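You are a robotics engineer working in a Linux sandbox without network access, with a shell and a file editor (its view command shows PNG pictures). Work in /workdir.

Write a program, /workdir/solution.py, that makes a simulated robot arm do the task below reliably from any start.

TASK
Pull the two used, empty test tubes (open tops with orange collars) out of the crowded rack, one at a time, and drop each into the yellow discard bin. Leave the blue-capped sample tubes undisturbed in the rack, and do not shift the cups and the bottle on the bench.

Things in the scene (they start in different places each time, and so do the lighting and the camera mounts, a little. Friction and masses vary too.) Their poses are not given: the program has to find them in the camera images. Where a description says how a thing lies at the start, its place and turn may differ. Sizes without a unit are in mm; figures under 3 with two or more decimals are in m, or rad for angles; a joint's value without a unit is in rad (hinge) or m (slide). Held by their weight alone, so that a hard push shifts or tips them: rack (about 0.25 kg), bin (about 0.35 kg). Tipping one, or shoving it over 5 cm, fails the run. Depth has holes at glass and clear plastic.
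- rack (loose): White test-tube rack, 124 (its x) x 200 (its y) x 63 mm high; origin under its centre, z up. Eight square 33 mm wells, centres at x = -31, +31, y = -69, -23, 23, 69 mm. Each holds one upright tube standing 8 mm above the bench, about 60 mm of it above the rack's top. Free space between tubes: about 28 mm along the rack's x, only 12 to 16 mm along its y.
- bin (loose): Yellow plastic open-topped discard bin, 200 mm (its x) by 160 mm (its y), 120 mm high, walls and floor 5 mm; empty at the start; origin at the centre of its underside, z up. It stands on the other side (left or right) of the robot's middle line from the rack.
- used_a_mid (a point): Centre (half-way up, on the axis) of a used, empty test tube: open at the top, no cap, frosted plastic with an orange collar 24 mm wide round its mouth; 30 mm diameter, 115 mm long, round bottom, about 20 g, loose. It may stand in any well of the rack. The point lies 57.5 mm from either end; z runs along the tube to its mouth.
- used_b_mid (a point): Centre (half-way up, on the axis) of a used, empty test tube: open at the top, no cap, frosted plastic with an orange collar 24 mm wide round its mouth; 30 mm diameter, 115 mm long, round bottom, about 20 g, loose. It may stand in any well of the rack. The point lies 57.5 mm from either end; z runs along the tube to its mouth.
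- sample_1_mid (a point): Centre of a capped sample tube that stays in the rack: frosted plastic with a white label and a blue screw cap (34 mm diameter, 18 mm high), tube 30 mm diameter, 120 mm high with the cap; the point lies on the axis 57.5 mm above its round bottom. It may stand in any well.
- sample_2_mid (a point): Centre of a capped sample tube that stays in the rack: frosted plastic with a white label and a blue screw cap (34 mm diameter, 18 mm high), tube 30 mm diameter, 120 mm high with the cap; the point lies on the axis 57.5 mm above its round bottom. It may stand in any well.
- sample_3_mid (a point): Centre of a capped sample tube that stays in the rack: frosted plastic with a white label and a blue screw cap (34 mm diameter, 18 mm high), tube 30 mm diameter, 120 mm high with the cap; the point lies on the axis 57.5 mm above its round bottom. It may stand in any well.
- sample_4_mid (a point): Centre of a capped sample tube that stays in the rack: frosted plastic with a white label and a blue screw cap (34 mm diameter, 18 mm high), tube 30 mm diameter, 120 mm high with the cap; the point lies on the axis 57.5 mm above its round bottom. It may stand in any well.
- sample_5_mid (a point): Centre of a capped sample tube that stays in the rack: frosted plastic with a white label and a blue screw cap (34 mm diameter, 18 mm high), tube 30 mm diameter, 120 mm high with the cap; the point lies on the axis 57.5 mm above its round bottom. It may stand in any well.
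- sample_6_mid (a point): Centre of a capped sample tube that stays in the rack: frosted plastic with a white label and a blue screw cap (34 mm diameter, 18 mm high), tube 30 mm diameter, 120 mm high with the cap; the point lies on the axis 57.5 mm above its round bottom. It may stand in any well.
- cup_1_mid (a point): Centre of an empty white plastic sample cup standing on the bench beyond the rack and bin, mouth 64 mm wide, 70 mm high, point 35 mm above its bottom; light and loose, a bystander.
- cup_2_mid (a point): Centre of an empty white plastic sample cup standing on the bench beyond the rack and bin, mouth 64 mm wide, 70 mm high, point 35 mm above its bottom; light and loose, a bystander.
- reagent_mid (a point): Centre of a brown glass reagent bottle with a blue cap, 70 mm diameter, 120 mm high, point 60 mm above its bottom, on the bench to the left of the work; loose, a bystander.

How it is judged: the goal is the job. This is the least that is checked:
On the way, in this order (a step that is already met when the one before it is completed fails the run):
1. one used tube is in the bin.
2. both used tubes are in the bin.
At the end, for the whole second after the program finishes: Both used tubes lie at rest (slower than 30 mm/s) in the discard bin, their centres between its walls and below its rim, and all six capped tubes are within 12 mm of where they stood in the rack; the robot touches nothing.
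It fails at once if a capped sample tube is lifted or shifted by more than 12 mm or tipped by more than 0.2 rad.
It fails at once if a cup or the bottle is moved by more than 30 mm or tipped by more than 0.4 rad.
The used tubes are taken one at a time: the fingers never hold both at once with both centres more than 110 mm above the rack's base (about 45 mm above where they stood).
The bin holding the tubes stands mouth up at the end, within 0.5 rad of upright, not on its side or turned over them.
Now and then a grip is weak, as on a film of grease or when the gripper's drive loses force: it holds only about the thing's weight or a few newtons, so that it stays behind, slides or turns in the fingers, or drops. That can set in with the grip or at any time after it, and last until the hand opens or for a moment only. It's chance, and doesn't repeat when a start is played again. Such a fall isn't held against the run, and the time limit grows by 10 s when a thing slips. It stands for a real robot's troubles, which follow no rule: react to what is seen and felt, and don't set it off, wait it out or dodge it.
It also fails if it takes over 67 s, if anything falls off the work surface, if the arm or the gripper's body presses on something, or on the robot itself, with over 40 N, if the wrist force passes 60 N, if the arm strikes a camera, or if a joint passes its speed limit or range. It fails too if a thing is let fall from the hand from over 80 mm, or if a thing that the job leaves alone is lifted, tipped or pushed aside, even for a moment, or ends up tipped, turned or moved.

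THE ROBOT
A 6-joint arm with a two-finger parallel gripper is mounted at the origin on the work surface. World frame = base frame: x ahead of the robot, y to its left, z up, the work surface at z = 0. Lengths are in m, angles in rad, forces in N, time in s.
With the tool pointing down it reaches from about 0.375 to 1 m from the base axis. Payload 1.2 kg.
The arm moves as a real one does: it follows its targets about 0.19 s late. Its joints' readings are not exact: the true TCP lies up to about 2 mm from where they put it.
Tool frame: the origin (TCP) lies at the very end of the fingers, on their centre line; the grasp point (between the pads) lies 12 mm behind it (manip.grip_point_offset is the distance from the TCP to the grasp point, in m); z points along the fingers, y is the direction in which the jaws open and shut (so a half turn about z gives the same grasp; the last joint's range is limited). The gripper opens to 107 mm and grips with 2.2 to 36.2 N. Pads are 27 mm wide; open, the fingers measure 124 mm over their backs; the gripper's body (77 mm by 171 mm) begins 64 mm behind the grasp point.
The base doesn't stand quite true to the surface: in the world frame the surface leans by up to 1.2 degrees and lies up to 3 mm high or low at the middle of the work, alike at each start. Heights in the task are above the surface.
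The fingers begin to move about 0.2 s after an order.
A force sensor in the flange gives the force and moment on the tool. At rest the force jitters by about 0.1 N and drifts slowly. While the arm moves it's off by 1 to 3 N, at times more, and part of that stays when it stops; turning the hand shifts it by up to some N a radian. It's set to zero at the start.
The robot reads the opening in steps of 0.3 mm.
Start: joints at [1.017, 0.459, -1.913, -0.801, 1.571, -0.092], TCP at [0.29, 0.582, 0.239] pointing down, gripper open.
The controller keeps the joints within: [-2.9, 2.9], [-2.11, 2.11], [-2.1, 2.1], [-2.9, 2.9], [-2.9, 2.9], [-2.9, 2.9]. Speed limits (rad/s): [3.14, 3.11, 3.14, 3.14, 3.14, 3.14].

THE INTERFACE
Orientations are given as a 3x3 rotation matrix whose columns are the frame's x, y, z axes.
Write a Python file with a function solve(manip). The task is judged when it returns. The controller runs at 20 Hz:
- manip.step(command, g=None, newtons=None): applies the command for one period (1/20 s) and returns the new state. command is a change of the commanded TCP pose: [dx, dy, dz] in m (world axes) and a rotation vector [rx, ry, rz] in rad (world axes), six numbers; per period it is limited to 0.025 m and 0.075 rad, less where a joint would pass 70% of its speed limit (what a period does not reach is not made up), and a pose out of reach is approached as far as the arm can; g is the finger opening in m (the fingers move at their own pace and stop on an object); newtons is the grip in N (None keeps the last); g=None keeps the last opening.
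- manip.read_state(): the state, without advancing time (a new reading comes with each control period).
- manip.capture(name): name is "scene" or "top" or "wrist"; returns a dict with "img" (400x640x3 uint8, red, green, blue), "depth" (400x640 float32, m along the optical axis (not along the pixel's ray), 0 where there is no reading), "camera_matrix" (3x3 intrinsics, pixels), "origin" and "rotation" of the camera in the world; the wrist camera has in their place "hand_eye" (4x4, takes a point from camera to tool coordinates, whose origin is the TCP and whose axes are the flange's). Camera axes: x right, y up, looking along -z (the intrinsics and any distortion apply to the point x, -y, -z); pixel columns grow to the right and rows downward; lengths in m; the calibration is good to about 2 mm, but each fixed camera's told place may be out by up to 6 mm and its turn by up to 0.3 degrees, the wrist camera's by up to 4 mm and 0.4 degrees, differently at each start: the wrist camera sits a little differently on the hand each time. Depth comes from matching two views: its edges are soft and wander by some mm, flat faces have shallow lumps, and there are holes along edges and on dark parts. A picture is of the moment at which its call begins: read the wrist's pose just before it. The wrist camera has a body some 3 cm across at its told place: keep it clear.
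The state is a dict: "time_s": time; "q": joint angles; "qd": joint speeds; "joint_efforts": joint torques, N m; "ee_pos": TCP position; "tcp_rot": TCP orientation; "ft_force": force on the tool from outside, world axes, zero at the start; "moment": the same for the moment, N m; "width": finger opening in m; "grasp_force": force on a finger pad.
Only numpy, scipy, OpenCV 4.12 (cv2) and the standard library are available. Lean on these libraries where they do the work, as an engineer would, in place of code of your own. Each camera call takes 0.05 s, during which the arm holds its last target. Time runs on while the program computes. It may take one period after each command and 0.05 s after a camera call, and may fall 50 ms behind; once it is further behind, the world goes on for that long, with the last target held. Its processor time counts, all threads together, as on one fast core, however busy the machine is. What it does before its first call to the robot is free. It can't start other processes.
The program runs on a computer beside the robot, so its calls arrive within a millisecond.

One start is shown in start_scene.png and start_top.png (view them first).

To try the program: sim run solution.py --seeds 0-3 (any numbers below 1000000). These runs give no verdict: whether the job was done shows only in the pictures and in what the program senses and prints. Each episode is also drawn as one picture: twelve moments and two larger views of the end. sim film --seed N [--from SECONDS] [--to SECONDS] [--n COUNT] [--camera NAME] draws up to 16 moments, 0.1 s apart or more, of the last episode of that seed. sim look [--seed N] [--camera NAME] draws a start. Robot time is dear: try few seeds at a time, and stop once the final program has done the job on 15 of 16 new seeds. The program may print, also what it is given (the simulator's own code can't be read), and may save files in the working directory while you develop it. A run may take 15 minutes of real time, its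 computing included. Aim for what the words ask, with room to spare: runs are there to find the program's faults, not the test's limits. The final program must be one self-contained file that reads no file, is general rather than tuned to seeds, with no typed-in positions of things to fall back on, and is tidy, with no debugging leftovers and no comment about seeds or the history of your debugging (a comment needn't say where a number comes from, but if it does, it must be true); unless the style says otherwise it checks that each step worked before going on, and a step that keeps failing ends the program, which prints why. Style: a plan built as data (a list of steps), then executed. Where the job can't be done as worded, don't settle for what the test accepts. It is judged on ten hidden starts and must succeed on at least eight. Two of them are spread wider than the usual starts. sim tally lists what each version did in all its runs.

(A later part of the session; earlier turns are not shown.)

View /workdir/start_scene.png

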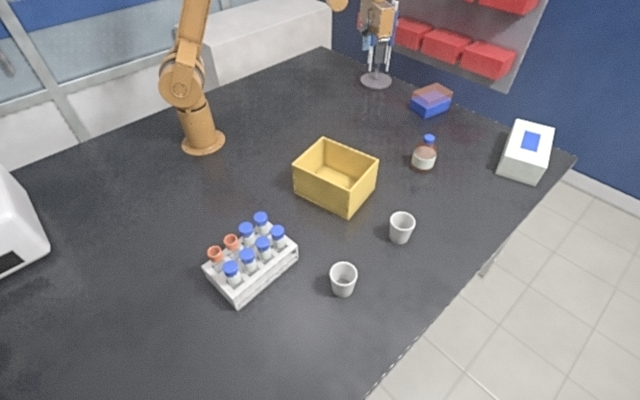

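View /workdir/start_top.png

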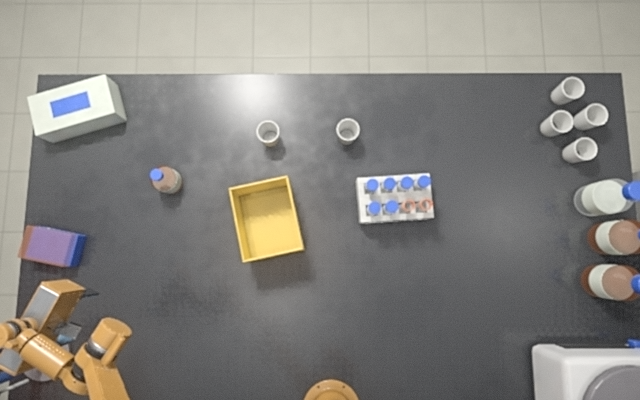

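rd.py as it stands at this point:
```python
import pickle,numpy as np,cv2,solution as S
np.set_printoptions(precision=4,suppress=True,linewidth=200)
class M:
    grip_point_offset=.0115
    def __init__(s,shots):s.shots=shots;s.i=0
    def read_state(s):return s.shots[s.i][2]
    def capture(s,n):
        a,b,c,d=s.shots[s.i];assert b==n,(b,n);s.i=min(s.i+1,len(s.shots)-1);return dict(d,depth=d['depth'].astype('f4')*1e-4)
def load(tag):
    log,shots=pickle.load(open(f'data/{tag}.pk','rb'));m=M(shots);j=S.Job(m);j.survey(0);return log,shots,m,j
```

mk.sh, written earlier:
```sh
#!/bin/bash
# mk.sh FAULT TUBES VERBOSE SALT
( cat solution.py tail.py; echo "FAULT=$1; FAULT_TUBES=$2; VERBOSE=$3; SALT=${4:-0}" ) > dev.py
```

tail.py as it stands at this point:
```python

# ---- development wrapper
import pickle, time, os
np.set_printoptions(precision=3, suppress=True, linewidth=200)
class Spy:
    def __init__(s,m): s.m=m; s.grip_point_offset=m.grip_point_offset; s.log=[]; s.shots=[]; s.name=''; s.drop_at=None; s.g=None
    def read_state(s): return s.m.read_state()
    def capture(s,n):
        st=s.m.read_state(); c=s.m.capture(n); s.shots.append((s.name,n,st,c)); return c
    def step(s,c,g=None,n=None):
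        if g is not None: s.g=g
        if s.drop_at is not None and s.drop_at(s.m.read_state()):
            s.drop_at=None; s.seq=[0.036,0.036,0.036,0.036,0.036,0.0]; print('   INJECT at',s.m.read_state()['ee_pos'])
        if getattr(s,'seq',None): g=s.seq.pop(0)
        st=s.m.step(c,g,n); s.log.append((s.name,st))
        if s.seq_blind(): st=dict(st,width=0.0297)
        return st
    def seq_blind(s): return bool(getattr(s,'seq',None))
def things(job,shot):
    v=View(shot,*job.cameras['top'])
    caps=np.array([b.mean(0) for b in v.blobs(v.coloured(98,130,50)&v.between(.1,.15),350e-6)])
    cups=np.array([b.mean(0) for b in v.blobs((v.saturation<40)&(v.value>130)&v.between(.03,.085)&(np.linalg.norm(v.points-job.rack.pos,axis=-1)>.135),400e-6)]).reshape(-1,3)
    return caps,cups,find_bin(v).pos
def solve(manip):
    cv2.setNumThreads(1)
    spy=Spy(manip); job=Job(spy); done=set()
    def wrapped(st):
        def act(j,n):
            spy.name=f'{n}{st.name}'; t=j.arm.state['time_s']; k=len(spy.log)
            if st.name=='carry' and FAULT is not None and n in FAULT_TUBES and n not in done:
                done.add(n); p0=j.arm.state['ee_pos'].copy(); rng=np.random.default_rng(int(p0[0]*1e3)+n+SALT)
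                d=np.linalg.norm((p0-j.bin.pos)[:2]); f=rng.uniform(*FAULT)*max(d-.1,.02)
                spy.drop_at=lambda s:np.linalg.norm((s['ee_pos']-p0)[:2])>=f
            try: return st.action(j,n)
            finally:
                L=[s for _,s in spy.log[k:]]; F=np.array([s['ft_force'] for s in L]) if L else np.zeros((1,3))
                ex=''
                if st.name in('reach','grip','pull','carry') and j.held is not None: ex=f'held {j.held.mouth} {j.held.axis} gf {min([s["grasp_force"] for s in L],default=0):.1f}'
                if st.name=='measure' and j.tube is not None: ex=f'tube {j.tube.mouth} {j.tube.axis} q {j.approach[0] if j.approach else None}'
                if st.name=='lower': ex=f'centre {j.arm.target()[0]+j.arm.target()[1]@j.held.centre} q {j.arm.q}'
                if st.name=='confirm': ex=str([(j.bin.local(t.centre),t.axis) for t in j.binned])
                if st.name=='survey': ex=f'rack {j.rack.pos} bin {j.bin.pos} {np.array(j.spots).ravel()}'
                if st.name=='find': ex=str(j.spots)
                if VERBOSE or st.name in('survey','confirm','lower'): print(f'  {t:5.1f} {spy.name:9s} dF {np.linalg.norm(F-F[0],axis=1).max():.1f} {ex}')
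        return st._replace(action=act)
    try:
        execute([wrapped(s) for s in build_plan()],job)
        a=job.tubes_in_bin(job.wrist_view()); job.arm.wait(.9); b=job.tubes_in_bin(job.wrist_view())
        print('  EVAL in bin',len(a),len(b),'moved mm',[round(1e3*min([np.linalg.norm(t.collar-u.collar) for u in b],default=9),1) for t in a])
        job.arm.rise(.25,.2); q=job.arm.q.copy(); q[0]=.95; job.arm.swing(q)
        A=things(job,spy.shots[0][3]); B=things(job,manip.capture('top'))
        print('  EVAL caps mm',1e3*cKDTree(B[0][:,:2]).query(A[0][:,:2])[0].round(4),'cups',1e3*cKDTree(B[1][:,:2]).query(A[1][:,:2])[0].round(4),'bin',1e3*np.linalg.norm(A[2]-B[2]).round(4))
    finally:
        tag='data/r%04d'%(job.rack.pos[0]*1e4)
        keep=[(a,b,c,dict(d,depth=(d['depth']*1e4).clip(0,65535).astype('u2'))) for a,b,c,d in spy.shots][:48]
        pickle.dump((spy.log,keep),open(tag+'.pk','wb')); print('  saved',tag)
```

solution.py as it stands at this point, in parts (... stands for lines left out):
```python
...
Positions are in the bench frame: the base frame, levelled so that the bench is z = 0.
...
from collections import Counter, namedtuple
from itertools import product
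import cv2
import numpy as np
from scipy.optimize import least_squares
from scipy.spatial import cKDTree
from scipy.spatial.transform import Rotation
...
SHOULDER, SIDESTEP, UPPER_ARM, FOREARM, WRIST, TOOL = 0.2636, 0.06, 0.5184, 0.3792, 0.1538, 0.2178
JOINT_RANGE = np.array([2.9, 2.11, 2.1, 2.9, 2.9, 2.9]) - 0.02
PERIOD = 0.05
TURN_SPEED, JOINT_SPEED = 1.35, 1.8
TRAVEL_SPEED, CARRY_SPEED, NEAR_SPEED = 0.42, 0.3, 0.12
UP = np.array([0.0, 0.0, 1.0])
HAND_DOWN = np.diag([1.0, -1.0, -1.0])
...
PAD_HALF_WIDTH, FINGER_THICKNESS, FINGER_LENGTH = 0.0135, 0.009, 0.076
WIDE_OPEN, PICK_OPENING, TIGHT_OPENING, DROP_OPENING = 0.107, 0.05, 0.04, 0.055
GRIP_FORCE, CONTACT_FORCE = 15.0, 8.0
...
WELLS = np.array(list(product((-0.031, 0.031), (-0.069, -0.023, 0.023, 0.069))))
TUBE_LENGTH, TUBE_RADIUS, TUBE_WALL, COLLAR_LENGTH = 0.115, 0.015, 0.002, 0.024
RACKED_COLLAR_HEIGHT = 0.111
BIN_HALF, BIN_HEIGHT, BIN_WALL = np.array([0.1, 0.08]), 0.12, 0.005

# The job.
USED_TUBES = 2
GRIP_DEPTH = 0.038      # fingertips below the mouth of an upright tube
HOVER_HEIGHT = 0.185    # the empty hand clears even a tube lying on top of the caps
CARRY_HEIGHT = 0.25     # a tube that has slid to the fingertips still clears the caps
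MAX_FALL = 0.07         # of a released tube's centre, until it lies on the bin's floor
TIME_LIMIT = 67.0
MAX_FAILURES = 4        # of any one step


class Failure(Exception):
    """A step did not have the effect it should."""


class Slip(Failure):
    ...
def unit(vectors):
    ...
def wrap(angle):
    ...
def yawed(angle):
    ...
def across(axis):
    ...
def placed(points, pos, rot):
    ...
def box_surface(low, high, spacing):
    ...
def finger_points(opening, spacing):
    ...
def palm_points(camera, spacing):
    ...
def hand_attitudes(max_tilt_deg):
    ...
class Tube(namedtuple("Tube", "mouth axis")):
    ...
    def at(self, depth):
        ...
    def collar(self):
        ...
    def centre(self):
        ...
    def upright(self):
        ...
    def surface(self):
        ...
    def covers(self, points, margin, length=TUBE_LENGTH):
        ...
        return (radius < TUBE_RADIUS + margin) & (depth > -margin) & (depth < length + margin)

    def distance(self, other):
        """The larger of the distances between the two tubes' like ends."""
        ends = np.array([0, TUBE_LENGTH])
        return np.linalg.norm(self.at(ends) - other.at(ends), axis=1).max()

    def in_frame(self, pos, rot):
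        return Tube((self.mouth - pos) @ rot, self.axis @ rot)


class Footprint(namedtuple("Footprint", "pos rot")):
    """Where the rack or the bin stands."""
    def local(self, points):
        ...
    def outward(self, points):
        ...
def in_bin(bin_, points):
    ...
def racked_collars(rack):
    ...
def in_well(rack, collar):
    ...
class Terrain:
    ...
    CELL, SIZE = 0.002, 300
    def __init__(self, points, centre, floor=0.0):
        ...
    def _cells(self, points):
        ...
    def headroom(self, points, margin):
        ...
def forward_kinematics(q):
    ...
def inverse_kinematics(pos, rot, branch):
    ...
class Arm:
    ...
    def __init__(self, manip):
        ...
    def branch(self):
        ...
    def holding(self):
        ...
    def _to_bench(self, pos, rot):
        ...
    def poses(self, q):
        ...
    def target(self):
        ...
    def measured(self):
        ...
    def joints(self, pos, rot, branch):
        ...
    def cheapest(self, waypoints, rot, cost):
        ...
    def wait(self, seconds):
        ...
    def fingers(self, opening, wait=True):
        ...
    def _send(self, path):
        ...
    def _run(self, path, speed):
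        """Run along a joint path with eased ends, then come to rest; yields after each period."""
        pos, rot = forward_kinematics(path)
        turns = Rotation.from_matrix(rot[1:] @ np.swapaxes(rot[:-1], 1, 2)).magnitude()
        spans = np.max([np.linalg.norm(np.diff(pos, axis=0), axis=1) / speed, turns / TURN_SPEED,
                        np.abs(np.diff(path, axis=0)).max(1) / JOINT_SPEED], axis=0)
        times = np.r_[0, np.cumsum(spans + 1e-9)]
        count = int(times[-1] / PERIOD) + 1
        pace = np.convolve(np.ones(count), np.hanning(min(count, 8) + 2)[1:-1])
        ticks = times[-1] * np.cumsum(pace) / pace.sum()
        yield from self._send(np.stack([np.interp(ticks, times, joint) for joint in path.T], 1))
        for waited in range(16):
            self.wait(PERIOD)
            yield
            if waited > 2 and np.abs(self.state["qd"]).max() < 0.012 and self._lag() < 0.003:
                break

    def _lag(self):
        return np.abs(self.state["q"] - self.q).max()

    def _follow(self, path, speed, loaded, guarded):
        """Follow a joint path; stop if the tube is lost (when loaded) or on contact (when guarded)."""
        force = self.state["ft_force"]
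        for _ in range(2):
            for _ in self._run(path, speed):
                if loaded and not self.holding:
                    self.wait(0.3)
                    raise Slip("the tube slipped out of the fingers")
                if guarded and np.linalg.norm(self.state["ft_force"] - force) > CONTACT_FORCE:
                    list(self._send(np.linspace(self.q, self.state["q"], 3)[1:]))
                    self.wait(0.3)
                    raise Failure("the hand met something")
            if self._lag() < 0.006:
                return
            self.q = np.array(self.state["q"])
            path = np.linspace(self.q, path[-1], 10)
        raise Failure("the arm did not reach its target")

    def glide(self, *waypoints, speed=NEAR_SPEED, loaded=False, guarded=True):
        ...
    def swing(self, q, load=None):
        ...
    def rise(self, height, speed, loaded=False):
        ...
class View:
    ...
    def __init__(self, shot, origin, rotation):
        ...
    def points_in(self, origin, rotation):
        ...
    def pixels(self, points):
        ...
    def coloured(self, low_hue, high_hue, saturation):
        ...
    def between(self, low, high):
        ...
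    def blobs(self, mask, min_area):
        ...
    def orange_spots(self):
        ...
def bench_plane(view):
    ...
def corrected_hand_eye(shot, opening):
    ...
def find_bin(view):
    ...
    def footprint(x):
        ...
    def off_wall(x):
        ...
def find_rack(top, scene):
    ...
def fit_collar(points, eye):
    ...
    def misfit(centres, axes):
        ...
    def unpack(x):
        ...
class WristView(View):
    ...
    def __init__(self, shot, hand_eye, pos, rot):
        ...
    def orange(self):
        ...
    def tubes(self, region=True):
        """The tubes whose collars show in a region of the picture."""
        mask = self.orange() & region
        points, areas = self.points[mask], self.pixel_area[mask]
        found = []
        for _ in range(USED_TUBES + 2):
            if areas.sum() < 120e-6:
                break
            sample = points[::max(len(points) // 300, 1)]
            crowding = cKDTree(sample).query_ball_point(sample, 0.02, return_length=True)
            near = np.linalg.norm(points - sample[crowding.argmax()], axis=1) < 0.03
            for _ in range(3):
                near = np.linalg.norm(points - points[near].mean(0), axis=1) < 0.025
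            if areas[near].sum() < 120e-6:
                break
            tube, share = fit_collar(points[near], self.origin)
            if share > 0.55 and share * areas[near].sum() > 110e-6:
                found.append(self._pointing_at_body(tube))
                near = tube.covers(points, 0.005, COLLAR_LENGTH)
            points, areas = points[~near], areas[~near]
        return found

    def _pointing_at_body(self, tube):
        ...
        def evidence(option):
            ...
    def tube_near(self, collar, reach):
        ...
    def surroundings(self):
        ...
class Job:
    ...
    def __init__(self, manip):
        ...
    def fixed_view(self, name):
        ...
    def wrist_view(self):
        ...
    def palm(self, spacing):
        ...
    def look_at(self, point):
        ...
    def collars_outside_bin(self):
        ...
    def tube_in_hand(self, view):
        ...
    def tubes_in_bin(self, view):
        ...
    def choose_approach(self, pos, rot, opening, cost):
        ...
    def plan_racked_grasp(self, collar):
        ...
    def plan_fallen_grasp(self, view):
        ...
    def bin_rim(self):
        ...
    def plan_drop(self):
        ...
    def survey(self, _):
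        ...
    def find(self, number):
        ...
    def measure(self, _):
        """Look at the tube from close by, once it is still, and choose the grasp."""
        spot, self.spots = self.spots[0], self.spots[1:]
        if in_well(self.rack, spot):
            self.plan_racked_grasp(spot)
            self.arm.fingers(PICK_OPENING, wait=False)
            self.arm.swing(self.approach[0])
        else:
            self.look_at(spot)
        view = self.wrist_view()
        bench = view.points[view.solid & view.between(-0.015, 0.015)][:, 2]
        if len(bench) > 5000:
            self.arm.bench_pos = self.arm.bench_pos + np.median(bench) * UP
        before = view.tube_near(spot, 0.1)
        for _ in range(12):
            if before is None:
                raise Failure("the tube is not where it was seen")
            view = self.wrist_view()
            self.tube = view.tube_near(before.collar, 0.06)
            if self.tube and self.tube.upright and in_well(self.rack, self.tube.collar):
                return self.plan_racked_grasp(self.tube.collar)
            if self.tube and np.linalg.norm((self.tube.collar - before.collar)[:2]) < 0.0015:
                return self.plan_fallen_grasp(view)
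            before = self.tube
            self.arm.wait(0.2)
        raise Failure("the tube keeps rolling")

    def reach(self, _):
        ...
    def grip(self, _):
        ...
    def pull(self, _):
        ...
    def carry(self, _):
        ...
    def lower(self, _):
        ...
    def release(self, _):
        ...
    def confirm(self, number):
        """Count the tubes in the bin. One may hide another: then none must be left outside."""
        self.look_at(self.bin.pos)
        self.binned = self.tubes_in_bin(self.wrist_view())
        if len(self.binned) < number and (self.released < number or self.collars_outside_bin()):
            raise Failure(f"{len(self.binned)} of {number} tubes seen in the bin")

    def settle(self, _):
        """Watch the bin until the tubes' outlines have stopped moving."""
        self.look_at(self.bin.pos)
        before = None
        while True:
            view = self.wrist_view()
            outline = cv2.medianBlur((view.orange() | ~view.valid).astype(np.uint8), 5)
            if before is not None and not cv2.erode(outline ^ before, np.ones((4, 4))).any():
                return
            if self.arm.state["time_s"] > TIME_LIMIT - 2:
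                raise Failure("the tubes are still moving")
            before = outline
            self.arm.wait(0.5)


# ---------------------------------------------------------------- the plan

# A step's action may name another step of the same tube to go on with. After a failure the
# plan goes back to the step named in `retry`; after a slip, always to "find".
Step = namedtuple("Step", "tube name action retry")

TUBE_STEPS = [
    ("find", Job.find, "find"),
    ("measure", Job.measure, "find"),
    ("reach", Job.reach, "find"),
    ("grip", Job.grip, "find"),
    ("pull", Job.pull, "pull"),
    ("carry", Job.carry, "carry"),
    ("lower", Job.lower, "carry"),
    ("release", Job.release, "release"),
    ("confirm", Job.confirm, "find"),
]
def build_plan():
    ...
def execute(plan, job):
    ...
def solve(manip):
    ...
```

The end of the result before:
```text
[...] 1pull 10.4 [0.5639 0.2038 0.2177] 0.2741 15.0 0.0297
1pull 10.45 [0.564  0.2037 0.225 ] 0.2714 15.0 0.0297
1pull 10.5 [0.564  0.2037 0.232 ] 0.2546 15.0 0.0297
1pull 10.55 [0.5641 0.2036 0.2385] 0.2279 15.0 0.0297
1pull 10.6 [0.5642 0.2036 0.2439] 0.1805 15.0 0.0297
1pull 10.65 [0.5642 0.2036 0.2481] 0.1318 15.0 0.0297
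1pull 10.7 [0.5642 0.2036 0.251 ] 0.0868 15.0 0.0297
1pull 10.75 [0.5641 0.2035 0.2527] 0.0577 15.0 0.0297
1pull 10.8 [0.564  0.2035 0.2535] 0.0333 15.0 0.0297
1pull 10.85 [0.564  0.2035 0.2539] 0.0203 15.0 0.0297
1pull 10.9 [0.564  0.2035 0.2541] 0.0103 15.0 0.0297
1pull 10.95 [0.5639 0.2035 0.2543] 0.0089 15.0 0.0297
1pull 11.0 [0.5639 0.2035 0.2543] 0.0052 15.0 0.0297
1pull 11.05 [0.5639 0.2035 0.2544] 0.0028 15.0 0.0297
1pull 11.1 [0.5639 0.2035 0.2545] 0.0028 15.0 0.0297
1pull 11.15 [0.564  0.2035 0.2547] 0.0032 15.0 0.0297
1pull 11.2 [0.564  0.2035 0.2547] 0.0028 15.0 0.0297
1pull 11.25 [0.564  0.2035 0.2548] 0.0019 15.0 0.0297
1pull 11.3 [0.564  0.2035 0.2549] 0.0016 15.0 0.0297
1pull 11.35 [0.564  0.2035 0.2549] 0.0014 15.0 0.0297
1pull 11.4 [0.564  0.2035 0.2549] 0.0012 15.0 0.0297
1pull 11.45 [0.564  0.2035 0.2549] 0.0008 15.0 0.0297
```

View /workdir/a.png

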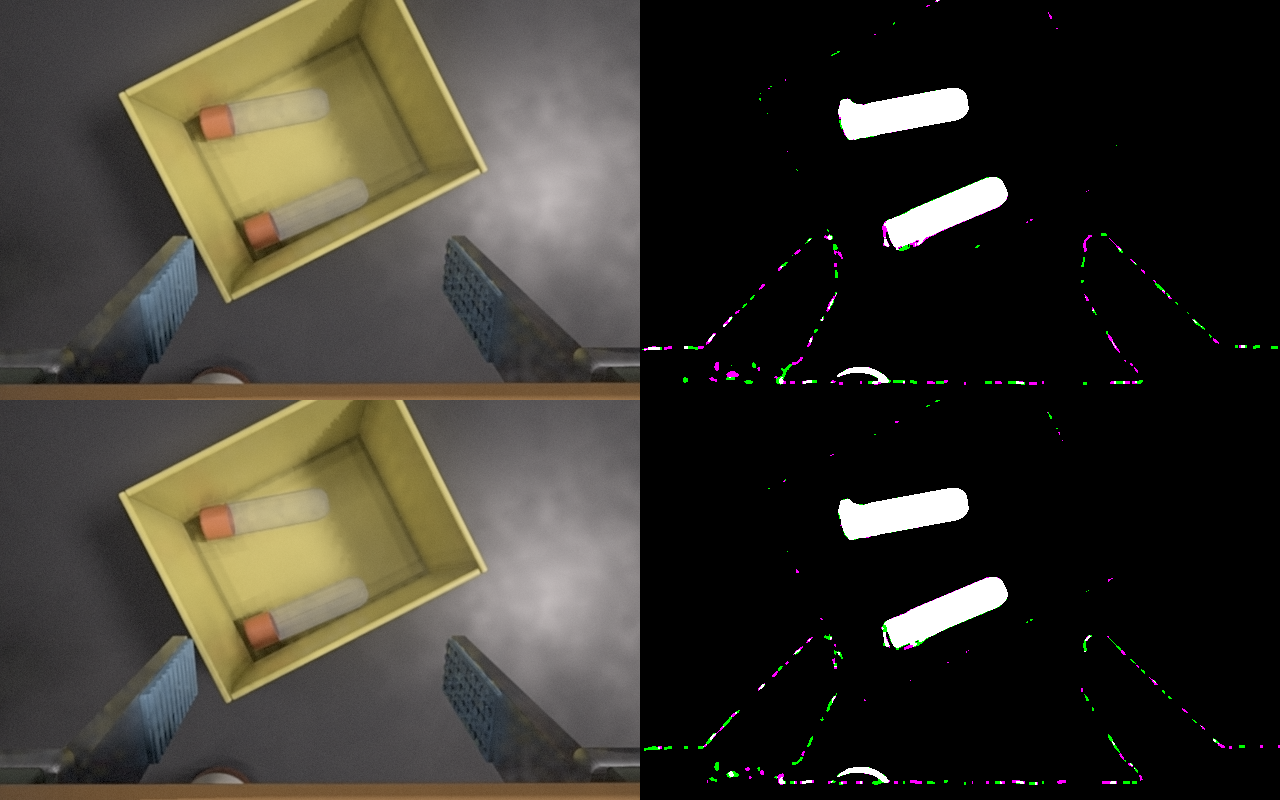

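```bash
cd /workdir; python3 - <<'E'
s=open('solution.py').read()
def rep(a,b):
    global s
    assert s.count(a)==1,a
    s=s.replace(a,b)
old=s[s.index("    def settle(self, _):"):s.index("# ---------------------------------------------------------------- the plan")]
rep(old,'''    def settle(self, _):
        """Watch the tubes in the bin until they have stopped rolling."""
        self.look_at(self.bin.pos)
        self.binned = self.tubes_in_bin(self.wrist_view())
        for _ in range(5):
            self.arm.wait(0.5)
            before, self.binned = self.binned, self.tubes_in_bin(self.wrist_view())
            if self.binned and all(any(tube.lies_as(other) for other in before) for tube in self.binned):
                return
        raise Failure("the tubes are not seen to lie still")


''')
rep('''    def in_frame(self''','''    def lies_as(self, other):
        """Whether this is the other tube, unmoved as far as the camera can tell."""
        return np.linalg.norm(self.collar - other.collar) < 0.003 and abs(self.axis @ other.axis) > np.cos(0.12)

    def in_frame(self''')
rep("TIME_LIMIT = 67.0\n","")
rep("if self.tube and np.linalg.norm((self.tube.collar - before.collar)[:2]) < 0.0015:","if self.tube and waited and self.tube.lies_as(before):")
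rep('''        for _ in range(12):
            if before is None:''','''        for waited in range(10):
            if before is None:''')
rep('''            before = self.tube
            self.arm.wait(0.2)''','''            before = self.tube
            self.arm.wait(0.4)''')
rep('''            if share > 0.55 and share * areas[near].sum() > 110e-6:
''','''            if (share > 0.55 and share * areas[near].sum() > 110e-6
                    and all(np.linalg.norm(tube.collar - other.collar) > 0.027 for other in found)):
''')
rep("        return found\n","        return found[:USED_TUBES]\n")
rep('''            if waited > 2 and np.abs(self.state["qd"]).max() < 0.012 and self._lag() < 0.003:
                break

    def _lag(self):
        return np.abs(self.state["q"] - self.q).max()
''','''            if waited > 3 and np.abs(self.state["qd"]).max() < 0.012:
                break
''')
rep('''            if self._lag() < 0.006:
                return
            self.q = np.array(self.state["q"])
''','''            # Passing through the wrist's singularity leaves the controller's target slightly off.
            error = np.abs(self.state["q"] - self.q).max()
            if error > 0.0025:
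                self.q = np.array(self.state["q"])
            if error < 0.008:
                return
''')
open('solution.py','w').write(s)

t=open('tail.py').read()
old=t[t.index("def things"):t.index("def solve")]
t=t.replace(old,'''def shifts(job,A,B):
    v=View(A,*job.cameras['top']); a=A['img'].astype('f4'); b=B['img'].astype('f4')
    def sh(p,r):
        y,x=v.pixels(p); c=cv2.matchTemplate(b[y-r-5:y+r+6,x-r-5:x+r+6],a[y-r:y+r+1,x-r:x+r+1],cv2.TM_CCOEFF_NORMED)
        c=cv2.resize(c,None,fx=9,fy=9,interpolation=cv2.INTER_CUBIC); j,i=np.unravel_index(c.argmax(),c.shape); return round(float(np.hypot(i-49,j-49)/9*2.7),1)
    caps=[q.mean(0) for q in v.blobs(v.coloured(98,130,50)&v.between(.1,.15),350e-6)]
    m=(v.saturation<40)&(v.value>130)&v.between(.03,.085)&(np.linalg.norm(v.points-job.rack.pos,axis=-1)>.135)
    cups=[q.mean(0) for q in v.blobs(m,500e-6) if abs(q.mean(0)[1])<.5]
    return 'caps',[sh(p,6) for p in caps],'cups',[sh(p,12) for p in cups],'bin',round(1e3*float(np.linalg.norm(find_bin(v).pos-find_bin(View(B,*job.cameras['top'])).pos)),1)
''')
old=t[t.index("        A=things"):t.index("    finally:\n        tag")]
t=t.replace(old,"        print('  EVAL',*shifts(job,spy.shots[0][3],manip.capture('top')))\n")
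t=t.replace("[round(1e3*min([np.linalg.norm(t.collar-u.collar) for u in b],default=9),1) for t in a]","[round(1e3*float(min([np.linalg.norm(t.collar-u.collar) for u in b],default=9)),1) for t in a]")
open('tail.py','w').write(t)
E
./mk.sh "(0.35,0.9)" "(1,)" 1; sim run dev.py --seeds 3-5
```

```text
seed 3: ran (31.94 s, 0.24 s of it while the program computed)
  peaks (forces smoothed over 0.04 s; joint_speed as a share of its limit): {'wrist_N': 1.25, 'joint_speed': 0.48}
  printed:
        0.0 0survey   dF 0.0 rack [ 0.619 -0.163  0.   ] bin [0.432 0.036 0.   ] [ 0.678 -0.21   0.111  0.581 -0.156  0.111]
        0.0 1find     dF 0.0 [array([ 0.678, -0.21 ,  0.111]), array([ 0.581, -0.156,  0.111])]
        0.0 1measure  dF 4.3 tube [ 0.679 -0.206  0.126] [ 0.037 -0.014 -0.999] q [-0.379  0.62  -1.782 -0.822  1.568  0.729]
        3.2 1reach    dF 1.3 held [ 0.     0.001 -0.036] [-0.006 -0.011  1.   ] gf 0.0
        5.0 1grip     dF 0.5 held [ 0.    -0.    -0.037] [ 0.01  -0.014  1.   ] gf 0.0
        5.5 1pull     dF 2.4 held [ 0.     0.    -0.037] [ 0.009 -0.028  1.   ] gf 15.0
       INJECT at [ 0.604 -0.084  0.252]
        7.2 1carry    dF 2.8 held [ 0.     0.    -0.037] [ 0.009 -0.028  1.   ] gf 0.0
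    8.9 s, tube 1, carry: the tube slipped out of the fingers
        8.9 1find     dF 0.0 [array([ 0.575, -0.15 ,  0.11 ], dtype=float32)]
        8.9 1measure  dF 3.9 tube [ 0.581 -0.153  0.124] [-0.02   0.025 -1.   ] q [-0.356  0.93  -1.102  2.69  -1.569  0.752]
       13.5 1reach    dF 1.5 held [-0.     0.001 -0.038] [0.019 0.013 1.   ] gf 0.0
       15.8 1grip     dF 0.4 held [-0.     0.    -0.038] [ 0.011 -0.017  1.   ] gf 0.0
       16.2 1pull     dF 2.5 held [-0.     0.    -0.038] [ 0.005 -0.015  1.   ] gf 15.0
       18.0 1carry    dF 2.7 held [-0.     0.    -0.038] [ 0.004 -0.009  1.   ] gf 15.0
       20.4 1lower    dF 2.1 centre [0.46  0.05  0.074] q [-0.215  1.022 -1.493  2.577 -1.948  0.76 ]
       22.8 1release  dF 2.2 
       24.6 1confirm  dF 2.0 [(array([0.037, 0.003, 0.02 ]), array([ 0.928, -0.372,  0.   ])), (array([-0.045, -0.003,  0.02 ]), array([-0.474,  0.881,  0.   ]))]
       25.6 2find     dF 0.0 []
       25.6 2confirm  dF 0.6 [(array([0.037, 0.003, 0.021]), array([ 0.922, -0.386,  0.001])), (array([-0.044, -0.002,  0.021]), array([-0.507,  0.862,  0.013]))]
       26.0 2settle   dF 0.5 
    Done after 26.9 s: both used tubes are in the bin.
      EVAL in bin 2 2 moved mm [0.3, 0.4]
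      EVAL caps [0.4, 0.3, 0.7, 0.3, 0.0, 0.0, 0.4] cups [0.3, 0.0, 0.0, 0.4] bin 0.8
      saved data/r6189
seed 4: ran (32.92 s, 0.37 s of it while the program computed)
  peaks (forces smoothed over 0.04 s; joint_speed as a share of its limit): {'wrist_N': 1.21, 'joint_speed': 0.37}
  printed:
        0.0 0survey   dF 0.0 rack [0.462 0.209 0.   ] bin [ 0.473 -0.233  0.   ] [0.493 0.185 0.111 0.43  0.141 0.111]
        0.0 1find     dF 0.0 [array([0.493, 0.185, 0.111]), array([0.43 , 0.141, 0.111])]
        0.0 1measure  dF 8.4 tube [0.496 0.187 0.125] [-0.019 -0.021 -1.   ] q [ 0.242  0.803 -1.377  2.543 -1.578 -1.306]
        5.2 1reach    dF 1.4 held [-0.001 -0.    -0.038] [ 0.016 -0.012  1.   ] gf 0.0
        7.1 1grip     dF 0.6 held [-0.001  0.    -0.038] [ 0.008 -0.029  1.   ] gf 0.0
        7.5 1pull     dF 2.5 held [-0.001  0.    -0.038] [ 0.017 -0.009  1.   ] gf 15.0
       INJECT at [ 0.505 -0.104  0.258]
        9.3 1carry    dF 3.2 held [-0.001  0.    -0.038] [ 0.017 -0.009  1.   ] gf 0.0
    11.5 s, tube 1, carry: the tube slipped out of the fingers
       11.5 1find     dF 0.0 [array([0.428, 0.14 , 0.112], dtype=float32)]
       11.5 1measure  dF 4.0 tube [0.433 0.142 0.125] [-0.015 -0.032 -0.999] q [ 0.179  0.69  -1.624  2.41  -1.577 -1.369]
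       13.4 1reach    dF 1.9 held [-0.    -0.    -0.036] [ 0.013 -0.003  1.   ] gf 0.0
       15.4 1grip     dF 0.9 held [-0.001 -0.    -0.036] [ 0.017 -0.002  1.   ] gf 0.0
       15.8 1pull     dF 3.9 held [-0.001  0.    -0.036] [ 0.014 -0.012  1.   ] gf 15.0
       17.6 1carry    dF 3.7 held [-0.001 -0.    -0.035] [ 0.015 -0.001  1.   ] gf 15.0
       20.8 1lower    dF 2.3 centre [ 0.42  -0.243  0.074] q [-0.416  1.001 -1.445  2.485 -1.085 -1.15 ]
       23.2 1release  dF 2.1 
       25.0 1confirm  dF 1.9 [(array([-0.027,  0.044,  0.02 ]), array([-0.901,  0.433, -0.004])), (array([ 0.028, -0.005,  0.021]), array([-0.656, -0.754,  0.01 ]))]
       26.0 2find     dF 0.0 []
       26.0 2confirm  dF 0.5 [(array([-0.027,  0.043,  0.02 ]), array([-0.886,  0.464, -0.008])), (array([ 0.028, -0.005,  0.021]), array([-0.651, -0.759,  0.011]))]
       26.4 2settle   dF 0.3 
    Done after 27.4 s: both used tubes are in the bin.
      EVAL in bin 2 2 moved mm [0.3, 0.2]
      EVAL caps [1.1, 0.7, 0.8, 0.7, 0.4, 0.4, 0.6] cups [0.0, 0.0, 0.4] bin 0.7
      saved data/r4621
seed 5: ran (21.81 s, 0.16 s of it while the program computed)
  peaks (forces smoothed over 0.04 s; joint_speed as a share of its limit): {'wrist_N': 1.28, 'joint_speed': 0.56}
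  printed:
        0.0 0survey   dF 0.0 rack [ 0.473 -0.181  0.   ] bin [0.628 0.093 0.   ] [ 0.504 -0.25   0.111  0.442 -0.158  0.111]
        0.0 1find     dF 0.0 [array([ 0.504, -0.25 ,  0.111]), array([ 0.442, -0.158,  0.111])]
        0.0 1measure  dF 8.8 tube [ 0.506 -0.252  0.125] [ 0.001  0.033 -0.999] q [-0.565  0.866 -1.245  2.613 -1.567  1.003]
        4.8 1reach    dF 2.2 held [-0.     0.001 -0.037] [ 0.023 -0.014  1.   ] gf 0.0
        7.0 1grip     dF 0.4 held [ 0.    -0.    -0.038] [0.012 0.005 1.   ] gf 0.0
        7.4 1pull     dF 1.8 held [-0.    -0.    -0.038] [0.018 0.019 1.   ] gf 15.0
       INJECT at [ 0.6   -0.101  0.257]
        9.2 1carry    dF 4.6 held [-0.    -0.    -0.038] [0.018 0.019 1.   ] gf 0.0
    10.9 s, tube 1, carry: the tube slipped out of the fingers
       10.9 1find     dF 0.0 [array([ 0.552, -0.049,  0.015])]
       10.9 1measure  dF 4.4 tube [ 0.553 -0.039  0.015] [ 0.202 -0.979  0.011] q [-0.565  0.866 -1.245  2.613 -1.567  1.003]
    13.0 s, tube 1, measure: no clear pose within the arm's reach
       13.0 1find     dF 0.0 [array([ 0.555, -0.051,  0.015])]
       13.0 1measure  dF 0.4 tube [ 0.553 -0.039  0.015] [ 0.225 -0.974  0.019] q [-0.565  0.866 -1.245  2.613 -1.567  1.003]
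    14.1 s, tube 1, measure: no clear pose within the arm's reach
       14.1 1find     dF 0.0 [array([ 0.555, -0.05 ,  0.015])]
       14.2 1measure  dF 0.4 tube [ 0.553 -0.039  0.014] [ 0.22  -0.975  0.039] q [-0.565  0.866 -1.245  2.613 -1.567  1.003]
    15.2 s, tube 1, measure: no clear pose within the arm's reach
       15.2 1find     dF 0.0 [array([ 0.555, -0.051,  0.015])]
       15.2 1measure  dF 0.4 tube [ 0.553 -0.039  0.014] [ 0.2   -0.979  0.031] q [-0.565  0.866 -1.245  2.613 -1.567  1.003]
    16.2 s, tube 1, measure: no clear pose within the arm's reach
    Stopped: the step 'measure' keeps failing (no clear pose within the arm's reach).
      EVAL in bin 0 0 moved mm []
      EVAL caps [0.3, 0.7, 0.4, 0.3, 0.4, 0.0, 0.3] cups [0.3, 0.0] bin 1.1
      saved data/r4728
seed 3 drawn, picture: /workdir/pics/film_14_3.png
seed 4 drawn, picture: /workdir/pics/film_14_4.png
seed 5 drawn, picture: /workdir/pics/film_14_5.png
3 run
```

View /workdir/pics/film_14_5.png

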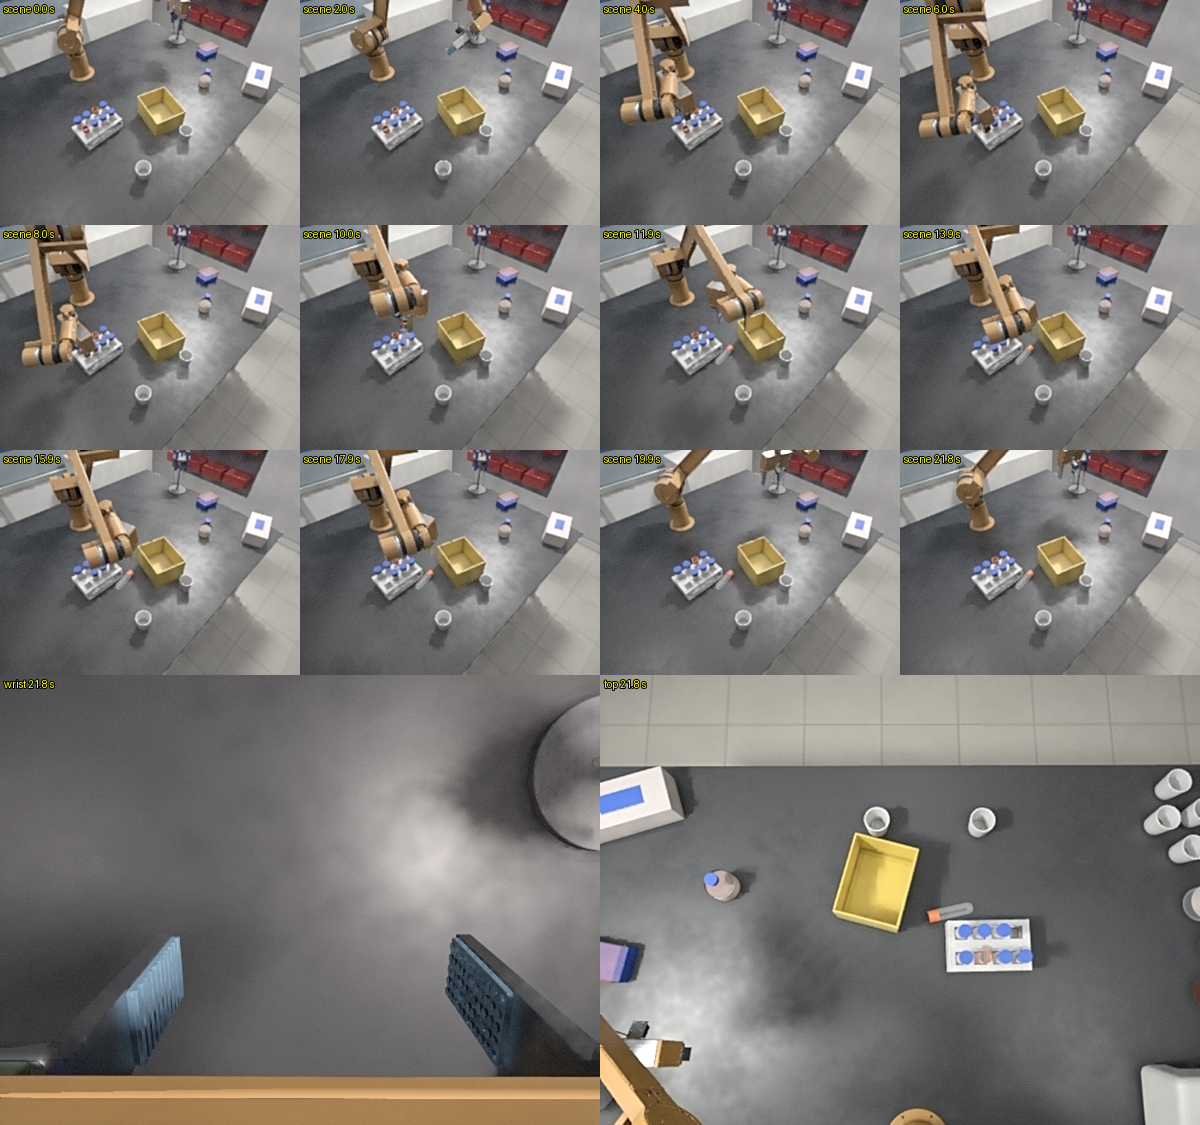

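```bash
cd /workdir; cat > a2.py <<'E'
from rd import *
import glob
im=np.full((1000,1950,3),255,'u1');allp=[]
def add(st,c,col):
    v=S.View(c,c['origin'],c['rotation']);P=(v.points[v.solid]-st['ee_pos'])@st['tcp_rot'];C=c['img'][v.solid]
    k=(abs(P[:,0])<.12)&(abs(P[:,1])<.12)&(P[:,2]<0)&(P[:,2]>-.23);allp.append((P[k],C[k]))
for f in sorted(glob.glob('data/x_*')):
    d=pickle.load(open(f,'rb'))
    if d['s']['ee_pos'][2]>.15:
        for n in('top','scene'):add(d['s'],d[n],0)
for f in glob.glob('data/p*'):
    d=pickle.load(open(f,'rb'));add(d['s'],d['top'],0)
for f in glob.glob('data/r*.pk'):
    for a,b,st,c in pickle.load(open(f,'rb'))[1]:
        if b!='wrist':add(st,dict(c,depth=c['depth'].astype('f4')*1e-4),0)
for P,C in allp:
    for (x,y,z),c in zip(P*2500,C):
        c=tuple(int(k*.8) for k in c[::-1])
        cv2.circle(im,(int(325+x),int(700+z)),0,c);cv2.circle(im,(int(975+y),int(700+z)),0,c)
        if z>-.14*2500:cv2.circle(im,(int(1625+x),int(400+y)),0,c)
for g in range(25,1950,50):cv2.line(im,(g,0),(g,1000),(220,200,200))
for g in range(0,1000,50):cv2.line(im,(0,g),(1950,g),(220,200,200))
for g in(325,975,1625):cv2.line(im,(g,0),(g,1000),(0,0,255))
cv2.line(im,(0,700),(1300,700),(0,0,255))
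cv2.imwrite('a.png',im[:750])
E
python3 a2.py
```

View /workdir/a.png

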